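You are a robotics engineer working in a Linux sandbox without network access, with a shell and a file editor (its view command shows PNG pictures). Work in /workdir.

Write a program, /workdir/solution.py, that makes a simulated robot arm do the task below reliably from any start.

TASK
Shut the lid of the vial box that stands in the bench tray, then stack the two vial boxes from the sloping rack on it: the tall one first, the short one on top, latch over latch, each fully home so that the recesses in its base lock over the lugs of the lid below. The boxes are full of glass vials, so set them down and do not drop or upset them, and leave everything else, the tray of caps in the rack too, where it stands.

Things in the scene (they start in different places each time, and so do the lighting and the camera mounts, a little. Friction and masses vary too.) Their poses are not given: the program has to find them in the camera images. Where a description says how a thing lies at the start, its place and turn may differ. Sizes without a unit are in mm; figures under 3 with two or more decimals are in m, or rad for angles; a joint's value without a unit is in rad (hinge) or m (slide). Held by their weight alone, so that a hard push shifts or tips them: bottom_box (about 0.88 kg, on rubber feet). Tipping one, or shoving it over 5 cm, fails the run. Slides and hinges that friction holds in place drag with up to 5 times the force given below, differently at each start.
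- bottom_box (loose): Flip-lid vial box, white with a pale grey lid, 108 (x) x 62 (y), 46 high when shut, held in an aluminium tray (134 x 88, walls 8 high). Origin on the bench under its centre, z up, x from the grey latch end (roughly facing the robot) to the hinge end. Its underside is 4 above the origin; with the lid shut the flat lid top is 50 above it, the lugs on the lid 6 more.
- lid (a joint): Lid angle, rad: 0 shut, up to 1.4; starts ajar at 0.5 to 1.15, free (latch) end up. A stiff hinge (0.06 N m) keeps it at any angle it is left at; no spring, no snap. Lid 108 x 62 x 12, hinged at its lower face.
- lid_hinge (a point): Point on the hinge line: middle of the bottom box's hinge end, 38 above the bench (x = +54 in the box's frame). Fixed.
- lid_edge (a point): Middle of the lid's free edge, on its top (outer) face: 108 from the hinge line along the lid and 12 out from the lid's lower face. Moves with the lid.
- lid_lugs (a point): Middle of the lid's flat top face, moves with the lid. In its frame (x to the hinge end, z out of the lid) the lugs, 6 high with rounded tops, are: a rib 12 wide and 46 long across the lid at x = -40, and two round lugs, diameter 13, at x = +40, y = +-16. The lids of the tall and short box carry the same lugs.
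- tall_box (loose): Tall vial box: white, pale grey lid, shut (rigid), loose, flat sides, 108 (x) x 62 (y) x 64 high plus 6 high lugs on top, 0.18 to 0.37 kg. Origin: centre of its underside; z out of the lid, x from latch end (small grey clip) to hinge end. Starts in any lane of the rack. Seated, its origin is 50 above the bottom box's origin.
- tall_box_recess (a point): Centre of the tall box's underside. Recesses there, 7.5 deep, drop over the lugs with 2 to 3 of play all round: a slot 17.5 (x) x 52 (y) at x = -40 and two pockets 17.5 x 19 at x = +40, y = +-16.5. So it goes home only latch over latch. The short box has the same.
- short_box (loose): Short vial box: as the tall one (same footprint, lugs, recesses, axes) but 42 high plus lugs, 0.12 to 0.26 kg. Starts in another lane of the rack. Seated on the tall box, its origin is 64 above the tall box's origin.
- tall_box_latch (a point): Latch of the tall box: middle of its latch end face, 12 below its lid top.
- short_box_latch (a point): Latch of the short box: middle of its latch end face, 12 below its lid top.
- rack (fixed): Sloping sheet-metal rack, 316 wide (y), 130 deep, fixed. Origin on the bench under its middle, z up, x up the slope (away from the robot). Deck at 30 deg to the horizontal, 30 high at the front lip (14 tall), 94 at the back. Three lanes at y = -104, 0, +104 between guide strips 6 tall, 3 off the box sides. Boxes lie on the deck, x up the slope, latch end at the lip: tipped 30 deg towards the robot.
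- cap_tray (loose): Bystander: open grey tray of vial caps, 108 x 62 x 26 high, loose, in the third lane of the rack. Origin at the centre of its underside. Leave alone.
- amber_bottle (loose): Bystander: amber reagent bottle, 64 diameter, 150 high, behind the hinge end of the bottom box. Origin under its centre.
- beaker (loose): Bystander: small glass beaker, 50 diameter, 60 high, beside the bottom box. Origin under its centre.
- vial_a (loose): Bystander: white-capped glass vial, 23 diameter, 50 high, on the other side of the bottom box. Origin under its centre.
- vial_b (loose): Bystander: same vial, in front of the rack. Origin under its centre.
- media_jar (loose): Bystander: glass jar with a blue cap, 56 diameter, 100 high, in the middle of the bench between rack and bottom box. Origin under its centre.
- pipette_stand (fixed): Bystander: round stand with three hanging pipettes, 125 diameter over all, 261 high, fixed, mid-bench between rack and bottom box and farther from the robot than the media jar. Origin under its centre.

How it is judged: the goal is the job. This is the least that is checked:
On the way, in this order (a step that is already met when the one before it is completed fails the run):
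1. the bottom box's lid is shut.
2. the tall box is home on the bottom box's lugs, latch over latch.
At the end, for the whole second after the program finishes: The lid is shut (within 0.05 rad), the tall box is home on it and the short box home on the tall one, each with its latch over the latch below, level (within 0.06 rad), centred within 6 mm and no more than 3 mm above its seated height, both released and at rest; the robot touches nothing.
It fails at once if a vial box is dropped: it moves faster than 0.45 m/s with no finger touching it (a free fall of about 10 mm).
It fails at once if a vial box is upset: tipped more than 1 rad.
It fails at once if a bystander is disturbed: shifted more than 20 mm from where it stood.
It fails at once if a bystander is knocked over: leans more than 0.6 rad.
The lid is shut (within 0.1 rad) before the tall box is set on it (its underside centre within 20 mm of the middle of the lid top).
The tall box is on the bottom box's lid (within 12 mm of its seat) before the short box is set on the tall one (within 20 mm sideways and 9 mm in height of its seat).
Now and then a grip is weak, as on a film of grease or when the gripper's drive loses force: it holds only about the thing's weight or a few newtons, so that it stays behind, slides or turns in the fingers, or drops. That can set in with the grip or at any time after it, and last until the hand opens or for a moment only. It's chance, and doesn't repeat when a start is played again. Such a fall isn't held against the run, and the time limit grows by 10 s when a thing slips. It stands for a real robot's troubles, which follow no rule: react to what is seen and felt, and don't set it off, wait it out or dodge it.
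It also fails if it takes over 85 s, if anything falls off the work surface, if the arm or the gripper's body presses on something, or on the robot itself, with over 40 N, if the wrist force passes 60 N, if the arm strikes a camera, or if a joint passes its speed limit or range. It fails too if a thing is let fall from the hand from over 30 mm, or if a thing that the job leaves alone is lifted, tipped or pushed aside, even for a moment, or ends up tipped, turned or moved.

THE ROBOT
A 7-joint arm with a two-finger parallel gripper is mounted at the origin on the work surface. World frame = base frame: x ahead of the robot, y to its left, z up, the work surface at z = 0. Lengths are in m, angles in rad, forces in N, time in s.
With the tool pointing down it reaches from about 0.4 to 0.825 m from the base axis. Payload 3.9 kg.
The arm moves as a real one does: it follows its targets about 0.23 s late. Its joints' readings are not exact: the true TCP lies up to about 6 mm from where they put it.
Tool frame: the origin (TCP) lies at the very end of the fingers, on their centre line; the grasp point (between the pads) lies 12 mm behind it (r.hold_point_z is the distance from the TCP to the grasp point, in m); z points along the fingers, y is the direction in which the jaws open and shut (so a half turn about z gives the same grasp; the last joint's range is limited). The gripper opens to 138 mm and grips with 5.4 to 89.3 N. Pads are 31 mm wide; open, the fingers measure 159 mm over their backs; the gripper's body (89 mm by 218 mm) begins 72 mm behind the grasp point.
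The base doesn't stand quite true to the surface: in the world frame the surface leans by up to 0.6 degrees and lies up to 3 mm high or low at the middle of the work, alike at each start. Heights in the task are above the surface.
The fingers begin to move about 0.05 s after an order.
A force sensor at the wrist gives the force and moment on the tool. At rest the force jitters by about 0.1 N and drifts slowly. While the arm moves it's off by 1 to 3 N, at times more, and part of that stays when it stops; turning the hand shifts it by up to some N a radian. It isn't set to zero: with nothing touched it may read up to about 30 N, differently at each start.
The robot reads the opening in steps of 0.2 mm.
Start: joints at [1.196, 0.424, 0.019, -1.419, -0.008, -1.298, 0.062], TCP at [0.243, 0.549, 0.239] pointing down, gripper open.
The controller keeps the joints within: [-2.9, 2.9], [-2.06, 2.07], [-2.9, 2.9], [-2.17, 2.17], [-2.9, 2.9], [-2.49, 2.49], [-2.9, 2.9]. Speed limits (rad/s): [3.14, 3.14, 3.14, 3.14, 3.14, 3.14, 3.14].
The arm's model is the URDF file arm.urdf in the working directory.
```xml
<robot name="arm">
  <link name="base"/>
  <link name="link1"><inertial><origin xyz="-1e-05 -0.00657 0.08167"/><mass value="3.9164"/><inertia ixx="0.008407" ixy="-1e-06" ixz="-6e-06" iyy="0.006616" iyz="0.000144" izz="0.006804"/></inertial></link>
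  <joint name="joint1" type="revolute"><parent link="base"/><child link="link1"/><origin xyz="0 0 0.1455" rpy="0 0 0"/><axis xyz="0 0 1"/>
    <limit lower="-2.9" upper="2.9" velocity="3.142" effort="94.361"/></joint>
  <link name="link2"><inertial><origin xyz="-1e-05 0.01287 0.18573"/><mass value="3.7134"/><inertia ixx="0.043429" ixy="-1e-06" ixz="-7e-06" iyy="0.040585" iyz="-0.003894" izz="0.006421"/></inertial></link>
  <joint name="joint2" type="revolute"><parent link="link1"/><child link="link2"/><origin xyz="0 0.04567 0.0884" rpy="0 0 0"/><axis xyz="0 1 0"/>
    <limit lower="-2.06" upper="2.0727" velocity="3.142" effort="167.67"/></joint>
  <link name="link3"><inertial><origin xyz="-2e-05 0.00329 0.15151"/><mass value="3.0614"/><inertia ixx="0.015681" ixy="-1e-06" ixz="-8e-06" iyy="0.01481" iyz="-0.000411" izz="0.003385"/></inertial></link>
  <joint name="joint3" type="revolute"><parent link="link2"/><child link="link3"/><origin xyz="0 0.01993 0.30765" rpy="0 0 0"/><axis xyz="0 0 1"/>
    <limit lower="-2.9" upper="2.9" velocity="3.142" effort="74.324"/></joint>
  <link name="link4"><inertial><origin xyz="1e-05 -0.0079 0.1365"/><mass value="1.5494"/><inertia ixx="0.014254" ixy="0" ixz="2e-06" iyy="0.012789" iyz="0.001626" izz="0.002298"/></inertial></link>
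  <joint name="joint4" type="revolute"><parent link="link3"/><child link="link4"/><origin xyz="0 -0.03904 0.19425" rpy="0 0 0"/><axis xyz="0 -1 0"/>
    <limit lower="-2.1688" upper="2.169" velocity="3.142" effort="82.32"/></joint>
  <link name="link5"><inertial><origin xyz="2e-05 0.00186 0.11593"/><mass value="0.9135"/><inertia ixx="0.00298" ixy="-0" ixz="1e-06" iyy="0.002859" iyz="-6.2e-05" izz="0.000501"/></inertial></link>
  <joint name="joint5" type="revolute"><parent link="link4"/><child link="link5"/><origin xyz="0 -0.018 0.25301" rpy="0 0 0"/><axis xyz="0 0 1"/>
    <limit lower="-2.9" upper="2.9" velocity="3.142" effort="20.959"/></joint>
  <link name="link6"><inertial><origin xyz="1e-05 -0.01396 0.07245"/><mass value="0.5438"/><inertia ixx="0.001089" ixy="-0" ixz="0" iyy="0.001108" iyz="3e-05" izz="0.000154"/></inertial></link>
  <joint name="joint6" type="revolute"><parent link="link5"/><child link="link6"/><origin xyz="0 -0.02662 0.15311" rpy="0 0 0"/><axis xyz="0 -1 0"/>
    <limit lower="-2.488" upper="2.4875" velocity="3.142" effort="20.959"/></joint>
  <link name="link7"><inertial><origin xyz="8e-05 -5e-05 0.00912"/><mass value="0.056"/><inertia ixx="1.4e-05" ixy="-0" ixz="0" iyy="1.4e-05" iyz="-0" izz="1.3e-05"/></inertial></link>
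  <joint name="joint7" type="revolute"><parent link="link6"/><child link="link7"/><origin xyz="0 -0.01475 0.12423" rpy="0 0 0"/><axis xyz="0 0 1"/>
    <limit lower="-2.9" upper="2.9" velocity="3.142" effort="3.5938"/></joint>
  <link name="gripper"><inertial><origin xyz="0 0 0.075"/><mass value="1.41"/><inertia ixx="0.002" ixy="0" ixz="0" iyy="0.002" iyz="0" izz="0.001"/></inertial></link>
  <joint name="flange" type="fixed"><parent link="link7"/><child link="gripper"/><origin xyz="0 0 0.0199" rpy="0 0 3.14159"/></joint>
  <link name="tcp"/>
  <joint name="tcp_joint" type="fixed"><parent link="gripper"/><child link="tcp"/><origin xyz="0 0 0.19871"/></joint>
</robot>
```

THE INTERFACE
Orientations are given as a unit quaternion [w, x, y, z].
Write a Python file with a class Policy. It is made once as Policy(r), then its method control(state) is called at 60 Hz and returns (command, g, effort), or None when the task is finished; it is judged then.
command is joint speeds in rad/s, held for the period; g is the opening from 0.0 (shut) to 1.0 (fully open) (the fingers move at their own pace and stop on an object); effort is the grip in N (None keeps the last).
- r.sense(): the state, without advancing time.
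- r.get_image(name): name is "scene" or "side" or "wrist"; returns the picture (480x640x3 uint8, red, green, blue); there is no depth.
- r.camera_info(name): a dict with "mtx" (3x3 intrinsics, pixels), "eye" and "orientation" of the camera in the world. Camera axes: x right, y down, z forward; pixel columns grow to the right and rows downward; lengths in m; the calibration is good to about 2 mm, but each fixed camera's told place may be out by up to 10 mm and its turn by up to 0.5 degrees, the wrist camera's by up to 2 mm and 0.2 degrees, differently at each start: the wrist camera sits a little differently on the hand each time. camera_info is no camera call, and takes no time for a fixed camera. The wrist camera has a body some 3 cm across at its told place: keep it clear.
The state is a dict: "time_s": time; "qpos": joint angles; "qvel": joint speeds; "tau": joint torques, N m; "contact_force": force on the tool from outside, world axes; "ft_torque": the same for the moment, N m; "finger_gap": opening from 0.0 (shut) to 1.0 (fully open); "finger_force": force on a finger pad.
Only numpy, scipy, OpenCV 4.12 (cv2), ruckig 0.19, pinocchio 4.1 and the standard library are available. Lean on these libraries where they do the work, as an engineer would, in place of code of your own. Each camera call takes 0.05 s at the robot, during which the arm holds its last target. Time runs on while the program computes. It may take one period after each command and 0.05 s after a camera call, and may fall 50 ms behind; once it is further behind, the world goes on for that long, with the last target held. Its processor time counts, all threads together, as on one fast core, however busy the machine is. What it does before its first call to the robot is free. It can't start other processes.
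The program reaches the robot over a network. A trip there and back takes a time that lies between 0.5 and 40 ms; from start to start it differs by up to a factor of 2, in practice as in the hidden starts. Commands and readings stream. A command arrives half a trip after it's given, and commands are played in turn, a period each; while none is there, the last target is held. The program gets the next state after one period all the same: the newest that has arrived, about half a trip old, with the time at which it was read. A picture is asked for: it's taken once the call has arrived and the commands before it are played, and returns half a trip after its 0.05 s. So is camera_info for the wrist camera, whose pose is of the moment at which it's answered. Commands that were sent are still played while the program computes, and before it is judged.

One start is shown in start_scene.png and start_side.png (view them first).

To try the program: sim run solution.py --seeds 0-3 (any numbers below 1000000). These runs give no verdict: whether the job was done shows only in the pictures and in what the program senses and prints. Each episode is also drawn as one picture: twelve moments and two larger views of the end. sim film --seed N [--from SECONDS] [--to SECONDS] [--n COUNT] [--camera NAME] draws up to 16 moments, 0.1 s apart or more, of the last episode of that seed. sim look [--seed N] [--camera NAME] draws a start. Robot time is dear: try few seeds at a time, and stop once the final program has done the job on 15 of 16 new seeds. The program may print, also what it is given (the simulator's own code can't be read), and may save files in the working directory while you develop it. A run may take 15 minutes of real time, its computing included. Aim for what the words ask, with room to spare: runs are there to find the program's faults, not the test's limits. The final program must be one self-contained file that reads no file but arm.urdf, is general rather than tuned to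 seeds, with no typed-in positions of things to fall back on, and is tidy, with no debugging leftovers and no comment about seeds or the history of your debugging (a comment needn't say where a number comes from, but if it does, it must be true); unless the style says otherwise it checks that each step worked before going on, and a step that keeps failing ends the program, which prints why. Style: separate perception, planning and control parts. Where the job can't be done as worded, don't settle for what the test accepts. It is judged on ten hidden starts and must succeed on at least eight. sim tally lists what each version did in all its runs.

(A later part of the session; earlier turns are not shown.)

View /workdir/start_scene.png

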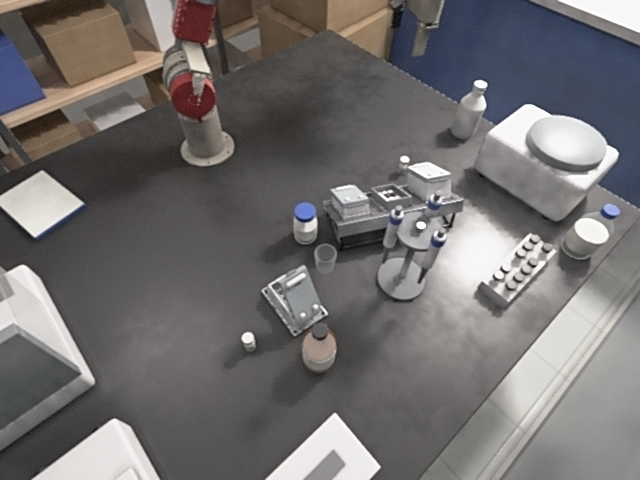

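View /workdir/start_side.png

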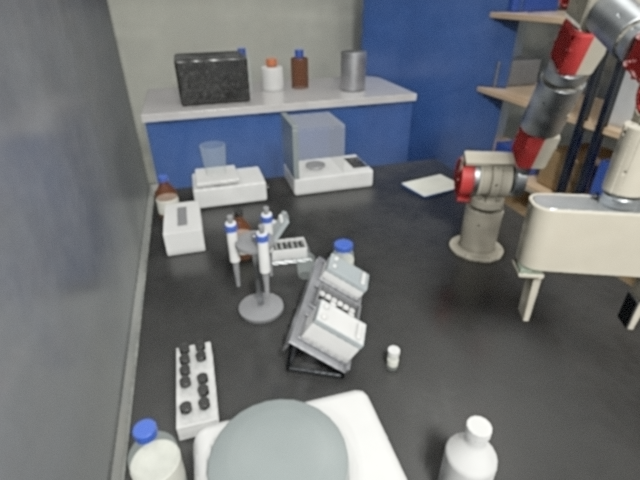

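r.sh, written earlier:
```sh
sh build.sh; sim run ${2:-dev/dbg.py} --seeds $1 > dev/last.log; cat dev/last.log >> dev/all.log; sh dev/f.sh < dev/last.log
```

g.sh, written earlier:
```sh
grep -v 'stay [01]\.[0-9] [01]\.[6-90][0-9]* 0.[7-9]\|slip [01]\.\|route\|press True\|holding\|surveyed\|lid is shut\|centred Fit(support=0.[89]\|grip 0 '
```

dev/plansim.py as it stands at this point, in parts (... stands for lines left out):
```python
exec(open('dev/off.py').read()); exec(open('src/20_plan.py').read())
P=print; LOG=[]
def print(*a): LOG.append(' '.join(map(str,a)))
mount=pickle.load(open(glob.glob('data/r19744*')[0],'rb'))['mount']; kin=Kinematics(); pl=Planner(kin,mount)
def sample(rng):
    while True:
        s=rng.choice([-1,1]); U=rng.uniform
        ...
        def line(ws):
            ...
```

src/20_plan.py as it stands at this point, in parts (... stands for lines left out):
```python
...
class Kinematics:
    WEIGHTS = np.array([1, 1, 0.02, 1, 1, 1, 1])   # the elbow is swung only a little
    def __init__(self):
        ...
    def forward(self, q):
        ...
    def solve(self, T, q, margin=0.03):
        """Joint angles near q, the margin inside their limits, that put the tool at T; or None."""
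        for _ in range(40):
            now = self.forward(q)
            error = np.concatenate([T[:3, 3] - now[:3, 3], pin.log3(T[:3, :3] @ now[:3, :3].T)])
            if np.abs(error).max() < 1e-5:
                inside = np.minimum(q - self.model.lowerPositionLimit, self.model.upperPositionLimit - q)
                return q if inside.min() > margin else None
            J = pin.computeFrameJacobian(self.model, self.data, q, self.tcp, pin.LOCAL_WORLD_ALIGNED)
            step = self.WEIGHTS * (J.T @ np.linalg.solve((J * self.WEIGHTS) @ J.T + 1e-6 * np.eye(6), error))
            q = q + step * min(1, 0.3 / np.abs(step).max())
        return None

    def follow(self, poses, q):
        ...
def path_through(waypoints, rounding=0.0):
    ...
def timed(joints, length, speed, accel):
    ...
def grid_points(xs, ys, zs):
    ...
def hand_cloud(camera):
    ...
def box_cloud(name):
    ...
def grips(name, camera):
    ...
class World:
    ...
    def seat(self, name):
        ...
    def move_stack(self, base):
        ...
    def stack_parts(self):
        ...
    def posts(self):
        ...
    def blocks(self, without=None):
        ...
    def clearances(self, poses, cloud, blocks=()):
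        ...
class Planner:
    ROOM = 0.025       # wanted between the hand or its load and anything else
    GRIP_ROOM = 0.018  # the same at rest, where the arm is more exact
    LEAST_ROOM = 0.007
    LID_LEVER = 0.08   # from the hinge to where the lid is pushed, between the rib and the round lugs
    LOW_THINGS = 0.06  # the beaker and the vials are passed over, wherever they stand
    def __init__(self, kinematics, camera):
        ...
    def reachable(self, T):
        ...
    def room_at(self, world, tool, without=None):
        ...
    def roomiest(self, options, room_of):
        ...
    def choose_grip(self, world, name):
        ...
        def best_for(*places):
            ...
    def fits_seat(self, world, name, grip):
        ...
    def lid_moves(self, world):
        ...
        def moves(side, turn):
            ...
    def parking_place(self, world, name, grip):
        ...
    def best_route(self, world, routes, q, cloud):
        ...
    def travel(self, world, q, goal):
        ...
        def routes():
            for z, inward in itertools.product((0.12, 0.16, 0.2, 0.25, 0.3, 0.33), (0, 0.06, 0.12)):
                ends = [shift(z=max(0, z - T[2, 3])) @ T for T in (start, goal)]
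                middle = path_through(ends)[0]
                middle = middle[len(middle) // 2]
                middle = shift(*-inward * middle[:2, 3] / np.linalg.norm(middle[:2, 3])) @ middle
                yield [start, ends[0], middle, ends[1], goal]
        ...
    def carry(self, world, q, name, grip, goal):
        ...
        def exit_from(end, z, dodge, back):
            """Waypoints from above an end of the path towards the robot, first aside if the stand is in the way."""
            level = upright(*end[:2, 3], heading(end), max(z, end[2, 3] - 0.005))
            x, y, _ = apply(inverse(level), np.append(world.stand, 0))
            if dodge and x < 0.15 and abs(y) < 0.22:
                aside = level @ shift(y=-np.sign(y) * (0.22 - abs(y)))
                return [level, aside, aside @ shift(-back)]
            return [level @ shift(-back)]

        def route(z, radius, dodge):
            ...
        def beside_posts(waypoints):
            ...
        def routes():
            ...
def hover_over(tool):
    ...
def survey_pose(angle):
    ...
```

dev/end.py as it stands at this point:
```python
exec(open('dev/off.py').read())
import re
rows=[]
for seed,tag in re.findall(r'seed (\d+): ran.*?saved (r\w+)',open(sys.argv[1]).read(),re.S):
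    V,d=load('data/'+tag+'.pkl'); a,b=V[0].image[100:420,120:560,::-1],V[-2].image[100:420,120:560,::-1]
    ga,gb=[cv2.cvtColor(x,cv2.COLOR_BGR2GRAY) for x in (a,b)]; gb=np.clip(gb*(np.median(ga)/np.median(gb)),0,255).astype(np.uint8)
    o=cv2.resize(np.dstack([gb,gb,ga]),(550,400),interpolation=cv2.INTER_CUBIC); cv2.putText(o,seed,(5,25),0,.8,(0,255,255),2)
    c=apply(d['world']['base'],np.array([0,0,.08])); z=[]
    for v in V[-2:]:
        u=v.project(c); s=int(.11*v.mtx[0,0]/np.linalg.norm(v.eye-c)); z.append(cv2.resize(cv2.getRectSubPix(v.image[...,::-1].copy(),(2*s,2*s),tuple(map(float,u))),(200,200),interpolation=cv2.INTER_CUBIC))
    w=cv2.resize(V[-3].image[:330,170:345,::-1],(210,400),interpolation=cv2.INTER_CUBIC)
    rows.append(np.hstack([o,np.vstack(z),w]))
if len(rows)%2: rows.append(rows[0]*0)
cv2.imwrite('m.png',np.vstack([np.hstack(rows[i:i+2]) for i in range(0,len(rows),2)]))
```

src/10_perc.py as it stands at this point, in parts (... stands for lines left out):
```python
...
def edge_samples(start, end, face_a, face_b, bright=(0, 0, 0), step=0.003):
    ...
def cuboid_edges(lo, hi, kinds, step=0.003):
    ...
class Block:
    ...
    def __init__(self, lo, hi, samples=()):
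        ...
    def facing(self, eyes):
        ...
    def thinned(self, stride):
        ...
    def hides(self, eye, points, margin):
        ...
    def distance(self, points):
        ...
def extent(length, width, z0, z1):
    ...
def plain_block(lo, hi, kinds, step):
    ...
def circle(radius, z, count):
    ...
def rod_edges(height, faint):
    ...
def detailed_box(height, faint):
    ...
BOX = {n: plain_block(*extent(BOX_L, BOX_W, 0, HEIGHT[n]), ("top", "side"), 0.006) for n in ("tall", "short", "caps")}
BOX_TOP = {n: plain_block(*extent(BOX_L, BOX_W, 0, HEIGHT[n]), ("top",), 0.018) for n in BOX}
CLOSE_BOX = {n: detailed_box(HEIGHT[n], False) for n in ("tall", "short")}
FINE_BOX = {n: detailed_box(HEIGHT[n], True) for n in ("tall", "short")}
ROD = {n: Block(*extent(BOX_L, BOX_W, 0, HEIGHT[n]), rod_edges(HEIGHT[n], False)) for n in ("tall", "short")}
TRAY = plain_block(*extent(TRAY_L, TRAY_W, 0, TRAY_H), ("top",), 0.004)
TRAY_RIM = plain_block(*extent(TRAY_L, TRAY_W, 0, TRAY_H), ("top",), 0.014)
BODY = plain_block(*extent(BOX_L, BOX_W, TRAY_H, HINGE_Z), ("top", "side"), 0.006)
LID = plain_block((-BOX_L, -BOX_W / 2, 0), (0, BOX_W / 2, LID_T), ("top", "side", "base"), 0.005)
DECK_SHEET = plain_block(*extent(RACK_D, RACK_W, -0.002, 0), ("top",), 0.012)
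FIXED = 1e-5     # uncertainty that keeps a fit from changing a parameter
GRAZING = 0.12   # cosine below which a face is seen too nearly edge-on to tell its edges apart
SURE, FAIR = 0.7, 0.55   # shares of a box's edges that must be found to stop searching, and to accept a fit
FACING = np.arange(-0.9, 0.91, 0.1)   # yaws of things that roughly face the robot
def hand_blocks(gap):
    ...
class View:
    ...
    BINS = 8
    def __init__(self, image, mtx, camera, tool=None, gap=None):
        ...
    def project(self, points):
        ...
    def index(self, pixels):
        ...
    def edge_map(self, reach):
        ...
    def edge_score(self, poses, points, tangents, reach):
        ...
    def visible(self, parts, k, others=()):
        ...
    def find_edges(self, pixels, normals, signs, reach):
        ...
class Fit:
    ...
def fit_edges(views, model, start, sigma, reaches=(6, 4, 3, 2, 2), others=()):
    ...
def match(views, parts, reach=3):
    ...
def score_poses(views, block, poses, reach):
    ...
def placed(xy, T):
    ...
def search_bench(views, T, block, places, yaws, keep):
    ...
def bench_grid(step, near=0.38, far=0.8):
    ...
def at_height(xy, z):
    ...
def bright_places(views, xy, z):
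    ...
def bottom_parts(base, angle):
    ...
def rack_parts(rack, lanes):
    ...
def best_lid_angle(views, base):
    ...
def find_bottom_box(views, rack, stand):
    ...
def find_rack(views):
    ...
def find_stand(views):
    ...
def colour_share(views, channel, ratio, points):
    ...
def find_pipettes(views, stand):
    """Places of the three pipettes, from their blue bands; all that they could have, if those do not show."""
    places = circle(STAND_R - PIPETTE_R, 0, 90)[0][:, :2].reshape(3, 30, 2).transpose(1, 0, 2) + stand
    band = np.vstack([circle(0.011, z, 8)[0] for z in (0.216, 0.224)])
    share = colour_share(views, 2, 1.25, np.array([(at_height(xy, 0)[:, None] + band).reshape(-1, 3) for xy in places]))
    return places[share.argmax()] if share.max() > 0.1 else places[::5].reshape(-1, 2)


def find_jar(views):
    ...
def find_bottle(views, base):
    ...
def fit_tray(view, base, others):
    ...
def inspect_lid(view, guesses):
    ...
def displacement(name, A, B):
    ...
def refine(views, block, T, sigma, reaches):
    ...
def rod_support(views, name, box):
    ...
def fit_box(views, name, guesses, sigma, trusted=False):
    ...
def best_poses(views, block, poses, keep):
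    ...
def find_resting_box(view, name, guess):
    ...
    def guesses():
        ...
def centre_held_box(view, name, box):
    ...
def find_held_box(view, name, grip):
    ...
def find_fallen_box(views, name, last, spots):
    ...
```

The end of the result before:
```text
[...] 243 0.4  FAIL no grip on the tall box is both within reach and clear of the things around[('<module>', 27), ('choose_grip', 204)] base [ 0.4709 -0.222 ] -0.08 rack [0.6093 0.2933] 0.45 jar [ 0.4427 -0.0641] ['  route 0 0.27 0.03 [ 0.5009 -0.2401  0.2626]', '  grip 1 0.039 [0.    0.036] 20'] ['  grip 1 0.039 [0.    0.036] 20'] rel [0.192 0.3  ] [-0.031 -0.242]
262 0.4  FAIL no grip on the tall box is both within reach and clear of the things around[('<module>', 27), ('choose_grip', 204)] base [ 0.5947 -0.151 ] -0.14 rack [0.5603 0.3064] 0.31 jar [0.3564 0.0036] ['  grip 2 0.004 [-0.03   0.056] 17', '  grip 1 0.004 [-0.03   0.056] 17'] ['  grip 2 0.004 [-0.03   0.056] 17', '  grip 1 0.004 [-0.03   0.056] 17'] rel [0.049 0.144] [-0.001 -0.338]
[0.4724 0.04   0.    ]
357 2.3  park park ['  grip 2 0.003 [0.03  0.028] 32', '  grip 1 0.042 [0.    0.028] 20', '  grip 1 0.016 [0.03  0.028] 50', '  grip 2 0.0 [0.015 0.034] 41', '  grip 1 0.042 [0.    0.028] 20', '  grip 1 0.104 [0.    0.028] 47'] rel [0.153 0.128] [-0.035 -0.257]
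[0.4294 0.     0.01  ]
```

```bash
cd /workdir; sed 's/^res=\[\]/_f=kin.follow\ndef ff(ps,q):\n    r=_f(ps,q)\n    if r is None:\n        for T in ps:\n            q2=kin.solve(T,q)\n            if q2 is None: P("ikfail",T[:3,3],q); break\n            q=q2\n    return r\nkin.follow=ff\nres=[]/' dev/plansim.py > dev/plansim2.py; python3 dev/plansim2.py 54 55 | cut -c1-200;  python3 dev/plansim2.py 43 44 | cut -c1-200
```

```text
ikfail [ 0.632  -0.2167  0.2717] [-0.3045  1.1721  0.0111 -0.0787  0.0572 -2.4466  0.122 ]
ikfail [ 0.6319 -0.2167  0.2721] [-0.3045  1.1744  0.0111 -0.0726  0.0575 -2.4504  0.1224]
ikfail [ 0.6318 -0.2167  0.272 ] [-0.3045  1.1738  0.0111 -0.0741  0.0574 -2.4495  0.1223]
ikfail [ 0.6322 -0.2172  0.2725] [-0.3045  1.1752  0.0112 -0.0712  0.0575 -2.451   0.1225]
ikfail [ 0.6322 -0.2172  0.2729] [-0.3045  1.1785  0.0112 -0.0628  0.0578 -2.4561  0.1229]
ikfail [ 0.6322 -0.2172  0.2728] [-0.3045  1.1778  0.0112 -0.0647  0.0577 -2.455   0.1228]
54 1.0  FAIL no free path was found[('<module>', 38), ('travel', 267), ('best_route', 254)] base [ 0.6102 -0.2083] -0.39 rack [0.5093 0.2502] 0.48 jar [ 0.432  -0.0464] ['  route 7 0.98 0.012 [ 0.4634
[1.0048 1.     0.    ]
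ikfail [0.6409 0.1876 0.1521] [ 0.3423  1.2316  0.0183 -0.3005 -0.0471 -2.2864 -0.0476]
ikfail [0.6408 0.1875 0.152 ] [ 0.3421  1.2242  0.0182 -0.3148 -0.0466 -2.2756 -0.0471]
ikfail [0.6409 0.1876 0.1521] [ 0.3423  1.2316  0.0183 -0.3005 -0.0471 -2.2864 -0.0476]
ikfail [0.6408 0.1875 0.152 ] [ 0.3421  1.2242  0.0182 -0.3148 -0.0466 -2.2756 -0.0471]
ikfail [0.6403 0.186  0.1839] [ 0.3415  1.191   0.0182 -0.3061 -0.0466 -2.2948 -0.0488]
ikfail [0.6404 0.1861 0.1841] [ 0.3416  1.1944  0.0182 -0.299  -0.0469 -2.3002 -0.0491]
ikfail [0.6392 0.1855 0.2139] [ 0.3413  1.1605  0.0182 -0.2891 -0.0464 -2.3169 -0.0503]
ikfail [0.6392 0.1855 0.2141] [ 0.3413  1.1623  0.0182 -0.2851 -0.0466 -2.3199 -0.0504]
ikfail [0.6392 0.1855 0.214 ] [ 0.3413  1.1616  0.0182 -0.2867 -0.0465 -2.3186 -0.0504]
ikfail [0.6392 0.1855 0.2137] [ 0.3412  1.159   0.0181 -0.2923 -0.0463 -2.3144 -0.0501]
ikfail [0.6392 0.1855 0.2137] [ 0.3412  1.1594  0.0181 -0.2914 -0.0463 -2.3151 -0.0502]
ikfail [0.6391 0.1855 0.2135] [ 0.3412  1.1579  0.0181 -0.2948 -0.0462 -2.3126 -0.05  ]
ikfail [0.6392 0.1855 0.2139] [ 0.3413  1.1608  0.0182 -0.2885 -0.0464 -2.3173 -0.0503]
ikfail [0.6383 0.1851 0.2386] [ 0.3412  1.1443  0.0183 -0.2538 -0.047  -2.3478 -0.0522]
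ikfail [0.6383 0.1851 0.2389] [ 0.3413  1.1461  0.0183 -0.2497 -0.0472 -2.3507 -0.0524]
ikfail [0.6383 0.1851 0.2388] [ 0.3413  1.1458  0.0183 -0.2503 -0.0472 -2.3503 -0.0523]
ikfail [0.6383 0.1851 0.2387] [ 0.3412  1.1452  0.0183 -0.2518 -0.0471 -2.3492 -0.0523]
ikfail [0.6383 0.1851 0.2384] [ 0.3412  1.1427  0.0183 -0.2574 -0.0469 -2.3451 -0.0521]
ikfail [0.6383 0.1851 0.2385] [ 0.3412  1.1431  0.0183 -0.2564 -0.0469 -2.3458 -0.0521]
ikfail [0.6383 0.1851 0.2382] [ 0.3412  1.1417  0.0182 -0.2598 -0.0467 -2.3434 -0.052 ]
ikfail [0.6383 0.1851 0.2386] [ 0.3412  1.1444  0.0183 -0.2535 -0.047  -2.3479 -0.0522]
ikfail [0.5933 0.167  0.2789] [ 0.3395  1.0621  0.0174 -0.3851 -0.0521 -2.4084 -0.0558]
ikfail [0.5932 0.1669 0.2791] [ 0.3395  1.0628  0.0174 -0.3835 -0.0522 -2.4101 -0.0559]
ikfail [0.5932 0.1669 0.2793] [ 0.3395  1.0633  0.0174 -0.3823 -0.0523 -2.4114 -0.0559]
ikfail [0.5931 0.1669 0.2795] [ 0.3395  1.0638  0.0174 -0.3811 -0.0524 -2.4126 -0.056 ]
ikfail [0.5931 0.1669 0.2795] [ 0.3395  1.0638  0.0174 -0.3811 -0.0524 -2.4126 -0.056 ]
ikfail [0.5931 0.1669 0.2797] [ 0.3395  1.0641  0.0174 -0.3802 -0.0524 -2.4135 -0.0561]
ikfail [0.583  0.1628 0.2547] [ 0.3396  1.0972  0.0173 -0.4118 -0.0549 -2.4259 -0.0553]
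ikfail [0.5832 0.1622 0.2549] [ 0.3391  1.098   0.0173 -0.4101 -0.0547 -2.4278 -0.055 ]
ikfail [0.5829 0.1625 0.2551] [ 0.3394  1.098   0.0173 -0.4101 -0.0549 -2.4283 -0.0552]
ikfail [0.5827 0.1626 0.2552] [ 0.3396  1.0982  0.0173 -0.4098 -0.055  -2.4291 -0.0553]
ikfail [0.5829 0.1623 0.2552] [ 0.3393  1.0984  0.0173 -0.4093 -0.0549 -2.4293 -0.0551]
ikfail [0.5826 0.1625 0.2553] [ 0.3395  1.0984  0.0173 -0.4092 -0.055  -2.4298 -0.0553]
ikfail [0.6391 0.1855 0.2136] [ 0.3412  1.158   0.0181 -0.2947 -0.0462 -2.3127 -0.0501]
ikfail [0.6402 0.186  0.1835] [ 0.3414  1.1857  0.0181 -0.317  -0.0461 -2.2865 -0.0484]
ikfail [0.6409 0.1877 0.1522] [ 0.3423  1.2338  0.0183 -0.2962 -0.0473 -2.2895 -0.0477]
ikfail [0.6403 0.1861 0.184 ] [ 0.3415  1.1928  0.0182 -0.3023 -0.0467 -2.2977 -0.049 ]
43 1.2  FAIL no free path was found[('<module>', 41), ('carry', 300), ('best_route', 254)] base [ 0.4776 -0.1884] -0.41 rack [0.5962 0.2803] 0.38 jar [0.4236 0.053 ] ['  grip 1 0.011 [0.03  0.036] 50'
[1.1629 1.     0.    ]
```

```bash
cd /workdir; python3 - <<'E'
p=open('src/20_plan.py').read()
p=p.replace("                return q if inside.min() > margin else None","                return q if inside.min() > margin and q[3] < -self.ELBOW_BEND - margin else None")
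p=p.replace("    WEIGHTS = ","    ELBOW_BEND = 0.2                               # keeps the arm off full stretch\n    WEIGHTS = ")
a=p.index("            for z, inward in itertools"); b=p.index("                middle = path_through(ends)")
p=p[:a]+'''            for z, inward, erect in itertools.product((0.12, 0.16, 0.2, 0.25, 0.3, 0.34), (0, 0.06, 0.12), (False, True)):
                ends = [shift(z=max(0, z - T[2, 3])) @ T for T in (start, goal)]
                if erect:
                    ends = [upright(*T[:2, 3], heading(T), T[2, 3]) @ FLIP for T in ends]
'''+p[b:]
p=p.replace('''                aside = level @ shift(y=-np.sign(y) * (0.22 - abs(y)))
                return [level, aside, aside @ shift(-back)]''','''                aside, raised = shift(y=-np.sign(y) * (0.22 - abs(y))), shift(z=level[2, 3] - end[2, 3]) @ end
                return [raised, raised @ aside, level @ aside @ shift(-2 * back)]''')
open('src/20_plan.py','w').write(p)
E
export OPENBLAS_NUM_THREADS=1; for k in 0 1 2 3; do python3 dev/plansim.py $((k*100)) $((k*100+100)) > dev/ps$k.txt & done; wait; cat dev/ps?.txt | grep 'FAIL\|^\[\|park' | cut -c1-90;  sh dev/r.sh 17-18 | sh dev/g.sh; python3 dev/end.py dev/last.log; grep 'peaks\|route\|colour' dev/last.log
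```

View /workdir/m.png

```text
0 0.4  FAIL no grip on the tall box is both within reach and clear of the things around[('
8 0.3  FAIL no grip on the tall box is both within reach and clear of the things around[('
43 0.6  park ['  grip 1 0.039 [0.    0.036] 20', '  grip 1 0.011 [0.03  0.036] 50'] rel [0
67 0.4  FAIL no grip on the tall box is both within reach and clear of the things around[(
99 1.0  park ['  grip 2 0.006 [0.03  0.028] 47', '  grip 1 0.061 [0.    0.028] 20', '  gri
[0.3921 0.03   0.02  ]
[0.393 0.    0.   ]
204 0.5  FAIL no grip on the tall box is both within reach and clear of the things around[
231 0.4  FAIL no grip on the tall box is both within reach and clear of the things around[
243 0.3  FAIL no grip on the tall box is both within reach and clear of the things around[
262 0.4  FAIL no grip on the tall box is both within reach and clear of the things around[
[0.4168 0.04   0.    ]
357 2.0  park park ['  grip 2 0.003 [0.03  0.028] 32', '  grip 1 0.042 [0.    0.028] 20', 
[0.3894 0.     0.01  ]
seed 17: ran (49.53 s, 1.07 s of it while the program computed)
    rack Fit(support=0.654, count=313, merit=228.306) {'tall': 0.0, 'short': -0.104, 'caps': 0.104} [(283, True), (283, True), (187, False)]
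    bottom Fit(support=0.786, count=342, merit=269.170) [208. 109.  81. 103.  49.  67.  59.  23.]
      lidroom 0.021 0.3
        lid [(array([-0.0248]), 1.0, 42), (array([-0.0248]), 1.0, 42)] dz 0.002
      grip 2 0.024 [0.    0.036] 8
        home? [0.2697 0.1873 0.5787] [-0.0024  0.002  -0.0004]
        home? [0.2685 0.4906 0.4508] [-0.0026  0.0053 -0.004 ]
     31.4 s  the tall box is home
      grip 2 0.021 [0.    0.028] 11
        home? [-0.291  -0.1251 -0.3896] [-0.0009  0.0009  0.0004]
        home? [-0.5555  0.2067 -0.653 ] [-0.0001  0.0072 -0.0007]
     48.1 s  the short box is home
    saved r20255_14990
seed 18: ran (58.73 s, 1.12 s of it while the program computed)
    rack Fit(support=0.621, count=301, merit=217.449) {'tall': 0.0, 'short': 0.104, 'caps': -0.104} [(274, True), (274, True), (232, False)]
    bottom Fit(support=0.880, count=369, merit=297.200) [227.  66.  97.  29. 103.  62.  13.  59.]
      lidroom 0.064 0.0
        lid [(array([-0.0123]), 0.95, 42), (array([-0.0123]), 0.95, 42)] dz 0.001
      grip 2 0.039 [0.    0.036] 20
        home? [ 0.1102 -0.2918  1.491 ] [-0.0022  0.0005 -0.0056]
        home? [-0.6697  0.1591  0.7006] [ 0.0019  0.014  -0.0067]
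     31.9 s  the tall box is home
      grip 2 0.018 [0.    0.028] 41
        centred Fit(support=0.786, count=81, merit=62.049) 0.346
    WEAK 45.0 38.275 38.823
        stay 1.7 0.96 0.65
        box 5 Fit(support=0.832, count=104, merit=76.035)
        slip 5.1 0.062 37.682
     42.5 s  short box: the grip is too weak to carry it
      grip 2 0.019 [0.    0.028] 41
        home? [-0.3317  0.179  -0.3837] [-0.0006  0.0004 -0.0008]
        home? [-0.192   0.1798  0.0903] [ 0.0005 -0.0025  0.0017]
     57.3 s  the short box is home
    saved r20272_14989
2 run
  peaks (forces smoothed over 0.04 s; joint_speed as a share of its limit): {'wrist_N': 15.89, 'joint_speed': 0.49}
    colour 0.1653543307086614 0.0035211267605633804
    colour 0.8113207547169812 0.0
    colour 0.43661971830985924 0.0
      route 0 0.34 0.021 [ 0.5633 -0.2713  0.2623]
      route 2 0.6 0.023 [0.5056 0.0012 0.133 ]
      route 4 0.9 0.015 [0.4382 0.0087 0.1541]
      route 0 0.48 0.025 [ 0.5724 -0.0493  0.1413]
      route 3 0.93 0.014 [ 0.307  -0.0204  0.1462]
  peaks (forces smoothed over 0.04 s; joint_speed as a share of its limit): {'wrist_N': 17.37, 'joint_speed': 0.41}
    colour 0.23529411764705888 0.010740343895096689
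    colour 0.8571428571428571 0.0
    colour 0.5357142857142857 0.0
      route 0 0.62 0.048 [0.5279 0.0151 0.2609]
      route 1 0.64 0.02 [ 0.4498 -0.01    0.1323]
      route 2 1.0 0.014 [0.3058 0.0039 0.1094]
      route 0 0.83 0.023 [0.6015 0.0327 0.3   ]
      route 3 1.05 0.013 [ 0.3293 -0.0404  0.1486]
```

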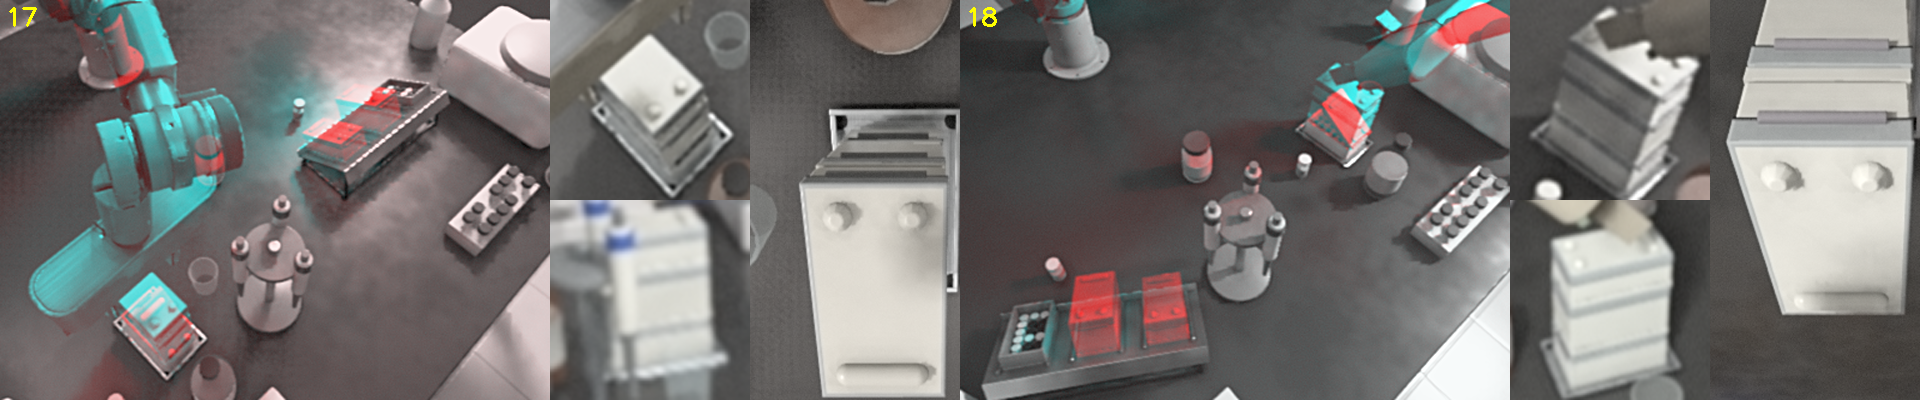

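```bash
cd /workdir; sed -i 's/if share.max() > 0.1 else/if share.max() > 0.07 else/' src/10_perc.py; sh dev/r.sh 19-26 | sh dev/g.sh | grep -v 'rack Fit\|lid \['; grep 'peaks\|rack Fit' dev/last.log | sed 's/.*\(wrist_N.*\)/\1/; s/Fit.*support/sup/' | cut -c1-200; python3 dev/end.py dev/last.log
cat > dev/pip.py <<'E'
exec(open('dev/off.py').read())
import re
ims=[]
for seed,tag in re.findall(r'seed (\d+): .*?saved (r\w+)',open(sys.argv[1]).read(),re.S):
    V,d=load('data/'+tag+'.pkl'); w=d['world']; v=V[2]; im=v.image[...,::-1].copy()
    for c,r,z in [(w['stand'],.045,.186),(w['stand'],.055,.003),(w['jar'],.024,.095),(w['bottle'],.015,.145)]+[(p,.0125,.224) for p in w['pipettes']]:
        cv2.polylines(im,[v.project(circle(r,z,24)[0]+[*c,0]).astype(np.int32)],True,(0,255,0))
    ims.append(im[:380])
while len(ims)%3: ims.append(ims[0]*0)
cv2.imwrite('z.png',np.vstack([np.hstack(ims[i:i+3]) for i in range(0,len(ims),3)]))
E
python3 dev/pip.py dev/last.log
```

View /workdir/m.png

View /workdir/z.png

```text
seed 19: ran (52.47 s, 1.45 s of it while the program computed)
    bottom Fit(support=0.862, count=358, merit=281.100) [215.  63.  29.  69.  38.  34.  48.  80.]
      lidroom 0.062 0.0
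      grip 2 0.039 [0.    0.036] 20
        home? [ 0.1436 -0.3475 -0.2903] [-0.0021  0.0007 -0.0054]
        home? [ 0.2841 -0.7458  0.122 ] [-0.0086  0.0086 -0.0039]
     32.3 s  the tall box is home
      grip 2 0.064 [0.    0.028] 20
        stay 0.6 0.96 0.56
        box 5 Fit(support=0.698, count=88, merit=61.261)
        home? [-0.4946  0.5489  0.377 ] [0.0016 0.0008 0.002 ]
        home? [-0.1383  0.7433  0.1093] [ 0.0085  0.0025 -0.0009]
     51.0 s  the short box is home
    saved r20375_18286
seed 20: ran (48.12 s, 1.62 s of it while the program computed)
    bottom Fit(support=0.782, count=273, merit=205.068) [181.  97.  21.  61. 130.  33.  19.  32.]
      lidroom 0.045 0.0
      grip 2 0.041 [0.    0.036] 20
        stay 0.2 0.77 0.6
        box 5 Fit(support=0.619, count=88, merit=67.064)
        home? [ 0.04   -0.0779  0.9516] [0.0008 0.0016 0.0025]
        home? [-1.0042  0.2787  0.2871] [0.0066 0.0184 0.006 ]
     30.9 s  the tall box is home
      grip 2 0.048 [0.    0.028] 20
        box 5 Fit(support=0.732, count=93, merit=74.436)
        home? [-0.3184  0.0038  0.5594] [-0.0008 -0.0003 -0.0017]
        home? [-0.334   0.1355 -0.2317] [ 0.0001 -0.0069  0.0015]
     46.7 s  the short box is home
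    saved r20365_18287
seed 21: ran (47.23 s, 1.62 s of it while the program computed)
    bottom Fit(support=0.692, count=246, merit=199.395) [169.  95.  58.  70. 104.  15. 103.  40.]
      lidroom 0.06 0.0
      grip 2 0.025 [0.    0.036] 20
        home? [0.1154 0.0204 0.5791] [-0.0029  0.0014 -0.0065]
        home? [-0.0411  0.2519  0.88  ] [-0.0046  0.0098 -0.0099]
     30.2 s  the tall box is home
      grip 2 0.027 [0.    0.028] 20
    WEAK 89.0 37.375 26.183
        stay 2.0 1.0 0.84
        box 5 Fit(support=0.851, count=109, merit=80.632)
        slip 2.0 0.061 89.000
        home? [-0.1299 -0.1076 -0.418 ] [0.0004 0.0004 0.0025]
        home? [-0.2478 -0.3384 -0.586 ] [-0.002   0.0009  0.0076]
     45.8 s  the short box is home
    saved r20366_18289
seed 22: ran (58.57 s, 1.67 s of it while the program computed)
    bottom Fit(support=0.742, count=328, merit=233.943) [212. 136.  98.  83.  84.  63.  30.  12.]
      lidroom 0.026 0.0
      grip 2 0.04 [0.    0.036] 20
        home? [0.0843 0.1054 0.2207] [-0.0005  0.0015 -0.001 ]
        home? [-0.5486  0.5477  0.1588] [0.0043 0.015  0.0037]
     31.4 s  the tall box is home
      grip 2 0.054 [0.    0.028] 20
    WEAK 89.0 38.3833 18.978
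        stay 3.0 0.42 0.48
        box 5 Fit(support=0.825, count=109, merit=88.213)
        slip 5.0 0.061 88.999
     42.6 s  short box: the grip is too weak to carry it
      grip 2 0.054 [0.    0.028] 20
        box 3 Fit(support=0.893, count=210, merit=185.496)
        centred Fit(support=0.770, count=84, merit=64.948) 1.0
        home? [0.0907 0.2546 0.0258] [ 0.001  -0.0002  0.002 ]
        home? [ 0.2725 -0.2005 -0.2444] [-0.0046 -0.0034  0.0038]
     57.1 s  the short box is home
    saved r20386_18293
seed 23: ran (48.75 s, 1.41 s of it while the program computed)
    bottom Fit(support=0.747, count=349, merit=281.586) [246. 110.  61.  57.  45.  44.  55.   3.]
      lidroom 0.036 0.0
      grip 2 0.041 [0.    0.036] 20
        home? [-0.2742 -0.3082  1.2425] [-0.0034  0.0016 -0.0031]
        home? [-0.7926 -0.1699  0.6936] [-0.0056  0.0153 -0.0056]
     29.9 s  the tall box is home
      grip 2 0.06 [0.    0.028] 20
        home? [ 0.0413  0.2093 -0.0024] [0.0005 0.0002 0.0049]
        home? [0.2001 0.0406 0.0246] [-0.005  -0.0058  0.0034]
     47.3 s  the short box is home
    saved r20431_22032
seed 24: ran (61.61 s, 1.62 s of it while the program computed)
    bottom Fit(support=0.760, count=308, merit=237.917) [202.  66. 127.  61.  61.  42.  66.  51.]
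      lidroom 0.064 0.0
      grip 2 0.039 [0.    0.036] 20
        centred Fit(support=0.721, count=88, merit=74.175) 0.884
    WEAK 45.0 22.6917 33.714
        stay 3.6 0.85 0.3
        box 5 Fit(support=0.735, count=103, merit=85.435)
        slip 12.5 0.062 13.099
     27.0 s  tall box: the grip is too weak to carry it
      grip 2 0.039 [0.    0.036] 20
        centred Fit(support=0.737, count=90, merit=68.840) 1.0
        stay 0.2 1.0 0.69
        stay 0.3 1.0 0.66
        home? [ 0.5275 -0.4602  0.7888] [-0.0016  0.0029 -0.0084]
        home? [0.1546 0.0296 0.5637] [-0.006   0.0086 -0.0142]
     41.0 s  the tall box is home
      grip 2 0.062 [0.    0.028] 20
        box 3 Fit(support=0.957, count=225, merit=206.176)
        home? [-0.1092  0.2989 -0.64  ] [0.0017 0.0008 0.0023]
        home? [-0.0963  0.2095 -0.4537] [0.0009 0.0001 0.0021]
     60.1 s  the short box is home
    saved r20452_22074
seed 25: ran (46.63 s, 1.27 s of it while the program computed)
    bottom Fit(support=0.824, count=372, merit=297.833) [241.  66. 101.  38. 131.  57.  83.   5.]
      lidroom 0.061 0.0
      grip 2 0.039 [0.    0.036] 20
        stay 0.1 0.73 0.66
        home? [-0.0423  0.2811  1.1176] [-0.0006  0.0032  0.004 ]
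        home? [-1.1049  1.0145  0.4763] [0.0063 0.0137 0.0044]
     29.1 s  the tall box is home
      grip 2 0.063 [0.    0.028] 20
        home? [ 0.3535 -0.0754  0.9787] [0.0001 0.0009 0.0092]
        home? [0.1063 0.0958 0.2597] [-0.0009 -0.0101  0.0089]
     45.2 s  the short box is home
    saved r20438_22808
seed 26: ran (51.35 s, 1.34 s of it while the program computed)
    bottom Fit(support=0.907, count=422, merit=353.866) [259.  61.  26.  63.  82.  62.  50.  30.]
      lidroom 0.052 0.0
      grip 2 0.039 [0.    0.036] 20
        home? [-0.0829 -0.0656  0.6393] [-0.0013  0.0009 -0.0002]
        home? [-0.5363  0.0737  0.8033] [-0.004   0.0129 -0.0024]
     31.4 s  the tall box is home
      grip 2 0.06 [0.    0.028] 20
        home? [ 0.0803 -0.0866 -0.3763] [-0.0007 -0.0007  0.0024]
        home? [-0.9783  0.5067 -1.8259] [-0.0022  0.0078  0.0026]
     49.9 s  the short box is home
    saved r20456_23383
8 run
wrist_N': 18.04, 'joint_speed': 0.41}
    rack sup=0.6308492201039861, count=364, merit=262.5017999970972) {'tall': 0.0, 'short': -0.104, 'caps': 0.104} [(326, True), (327, True), (265, False)]
wrist_N': 21.18, 'joint_speed': 0.42}
    rack sup=0.5676767676767677, count=281, merit=224.82468841228433) {'tall': 0.0, 'short': 0.104, 'caps': -0.104} [(287, True), (288, True), (208, False)]
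wrist_N': 23.72, 'joint_speed': 0.4}
    rack sup=0.6596858638743456, count=378, merit=292.6680434326309) {'tall': 0.0, 'short': -0.104, 'caps': 0.104} [(334, True), (334, True), (336, True)]
wrist_N': 19.91, 'joint_speed': 0.42}
    rack sup=0.6333878887070377, count=387, merit=263.1887762938148) {'tall': 0.0, 'short': -0.104, 'caps': 0.104} [(313, True), (319, True), (220, False)]
wrist_N': 19.06, 'joint_speed': 0.5}
    rack sup=0.7725563909774437, count=411, merit=311.2475020574221) {'tall': -0.104, 'short': 0.0, 'caps': 0.104} [(305, True), (305, True), (223, False)]
wrist_N': 17.15, 'joint_speed': 0.4}
    rack sup=0.6333973128598849, count=330, merit=230.93743409285102) {'tall': 0.104, 'short': -0.104, 'caps': 0.0} [(303, True), (304, True), (218, False)]
wrist_N': 17.61, 'joint_speed': 0.49}
    rack sup=0.6987767584097859, count=457, merit=343.53783361895745) {'tall': -0.104, 'short': 0.0, 'caps': 0.104} [(365, True), (365, True), (243, False)]
wrist_N': 17.77, 'joint_speed': 0.42}
    rack sup=0.9046563192904656, count=408, merit=307.54748499570786) {'tall': 0.104, 'short': 0.0, 'caps': -0.104} [(268, True), (209, False), (175, False)]
```

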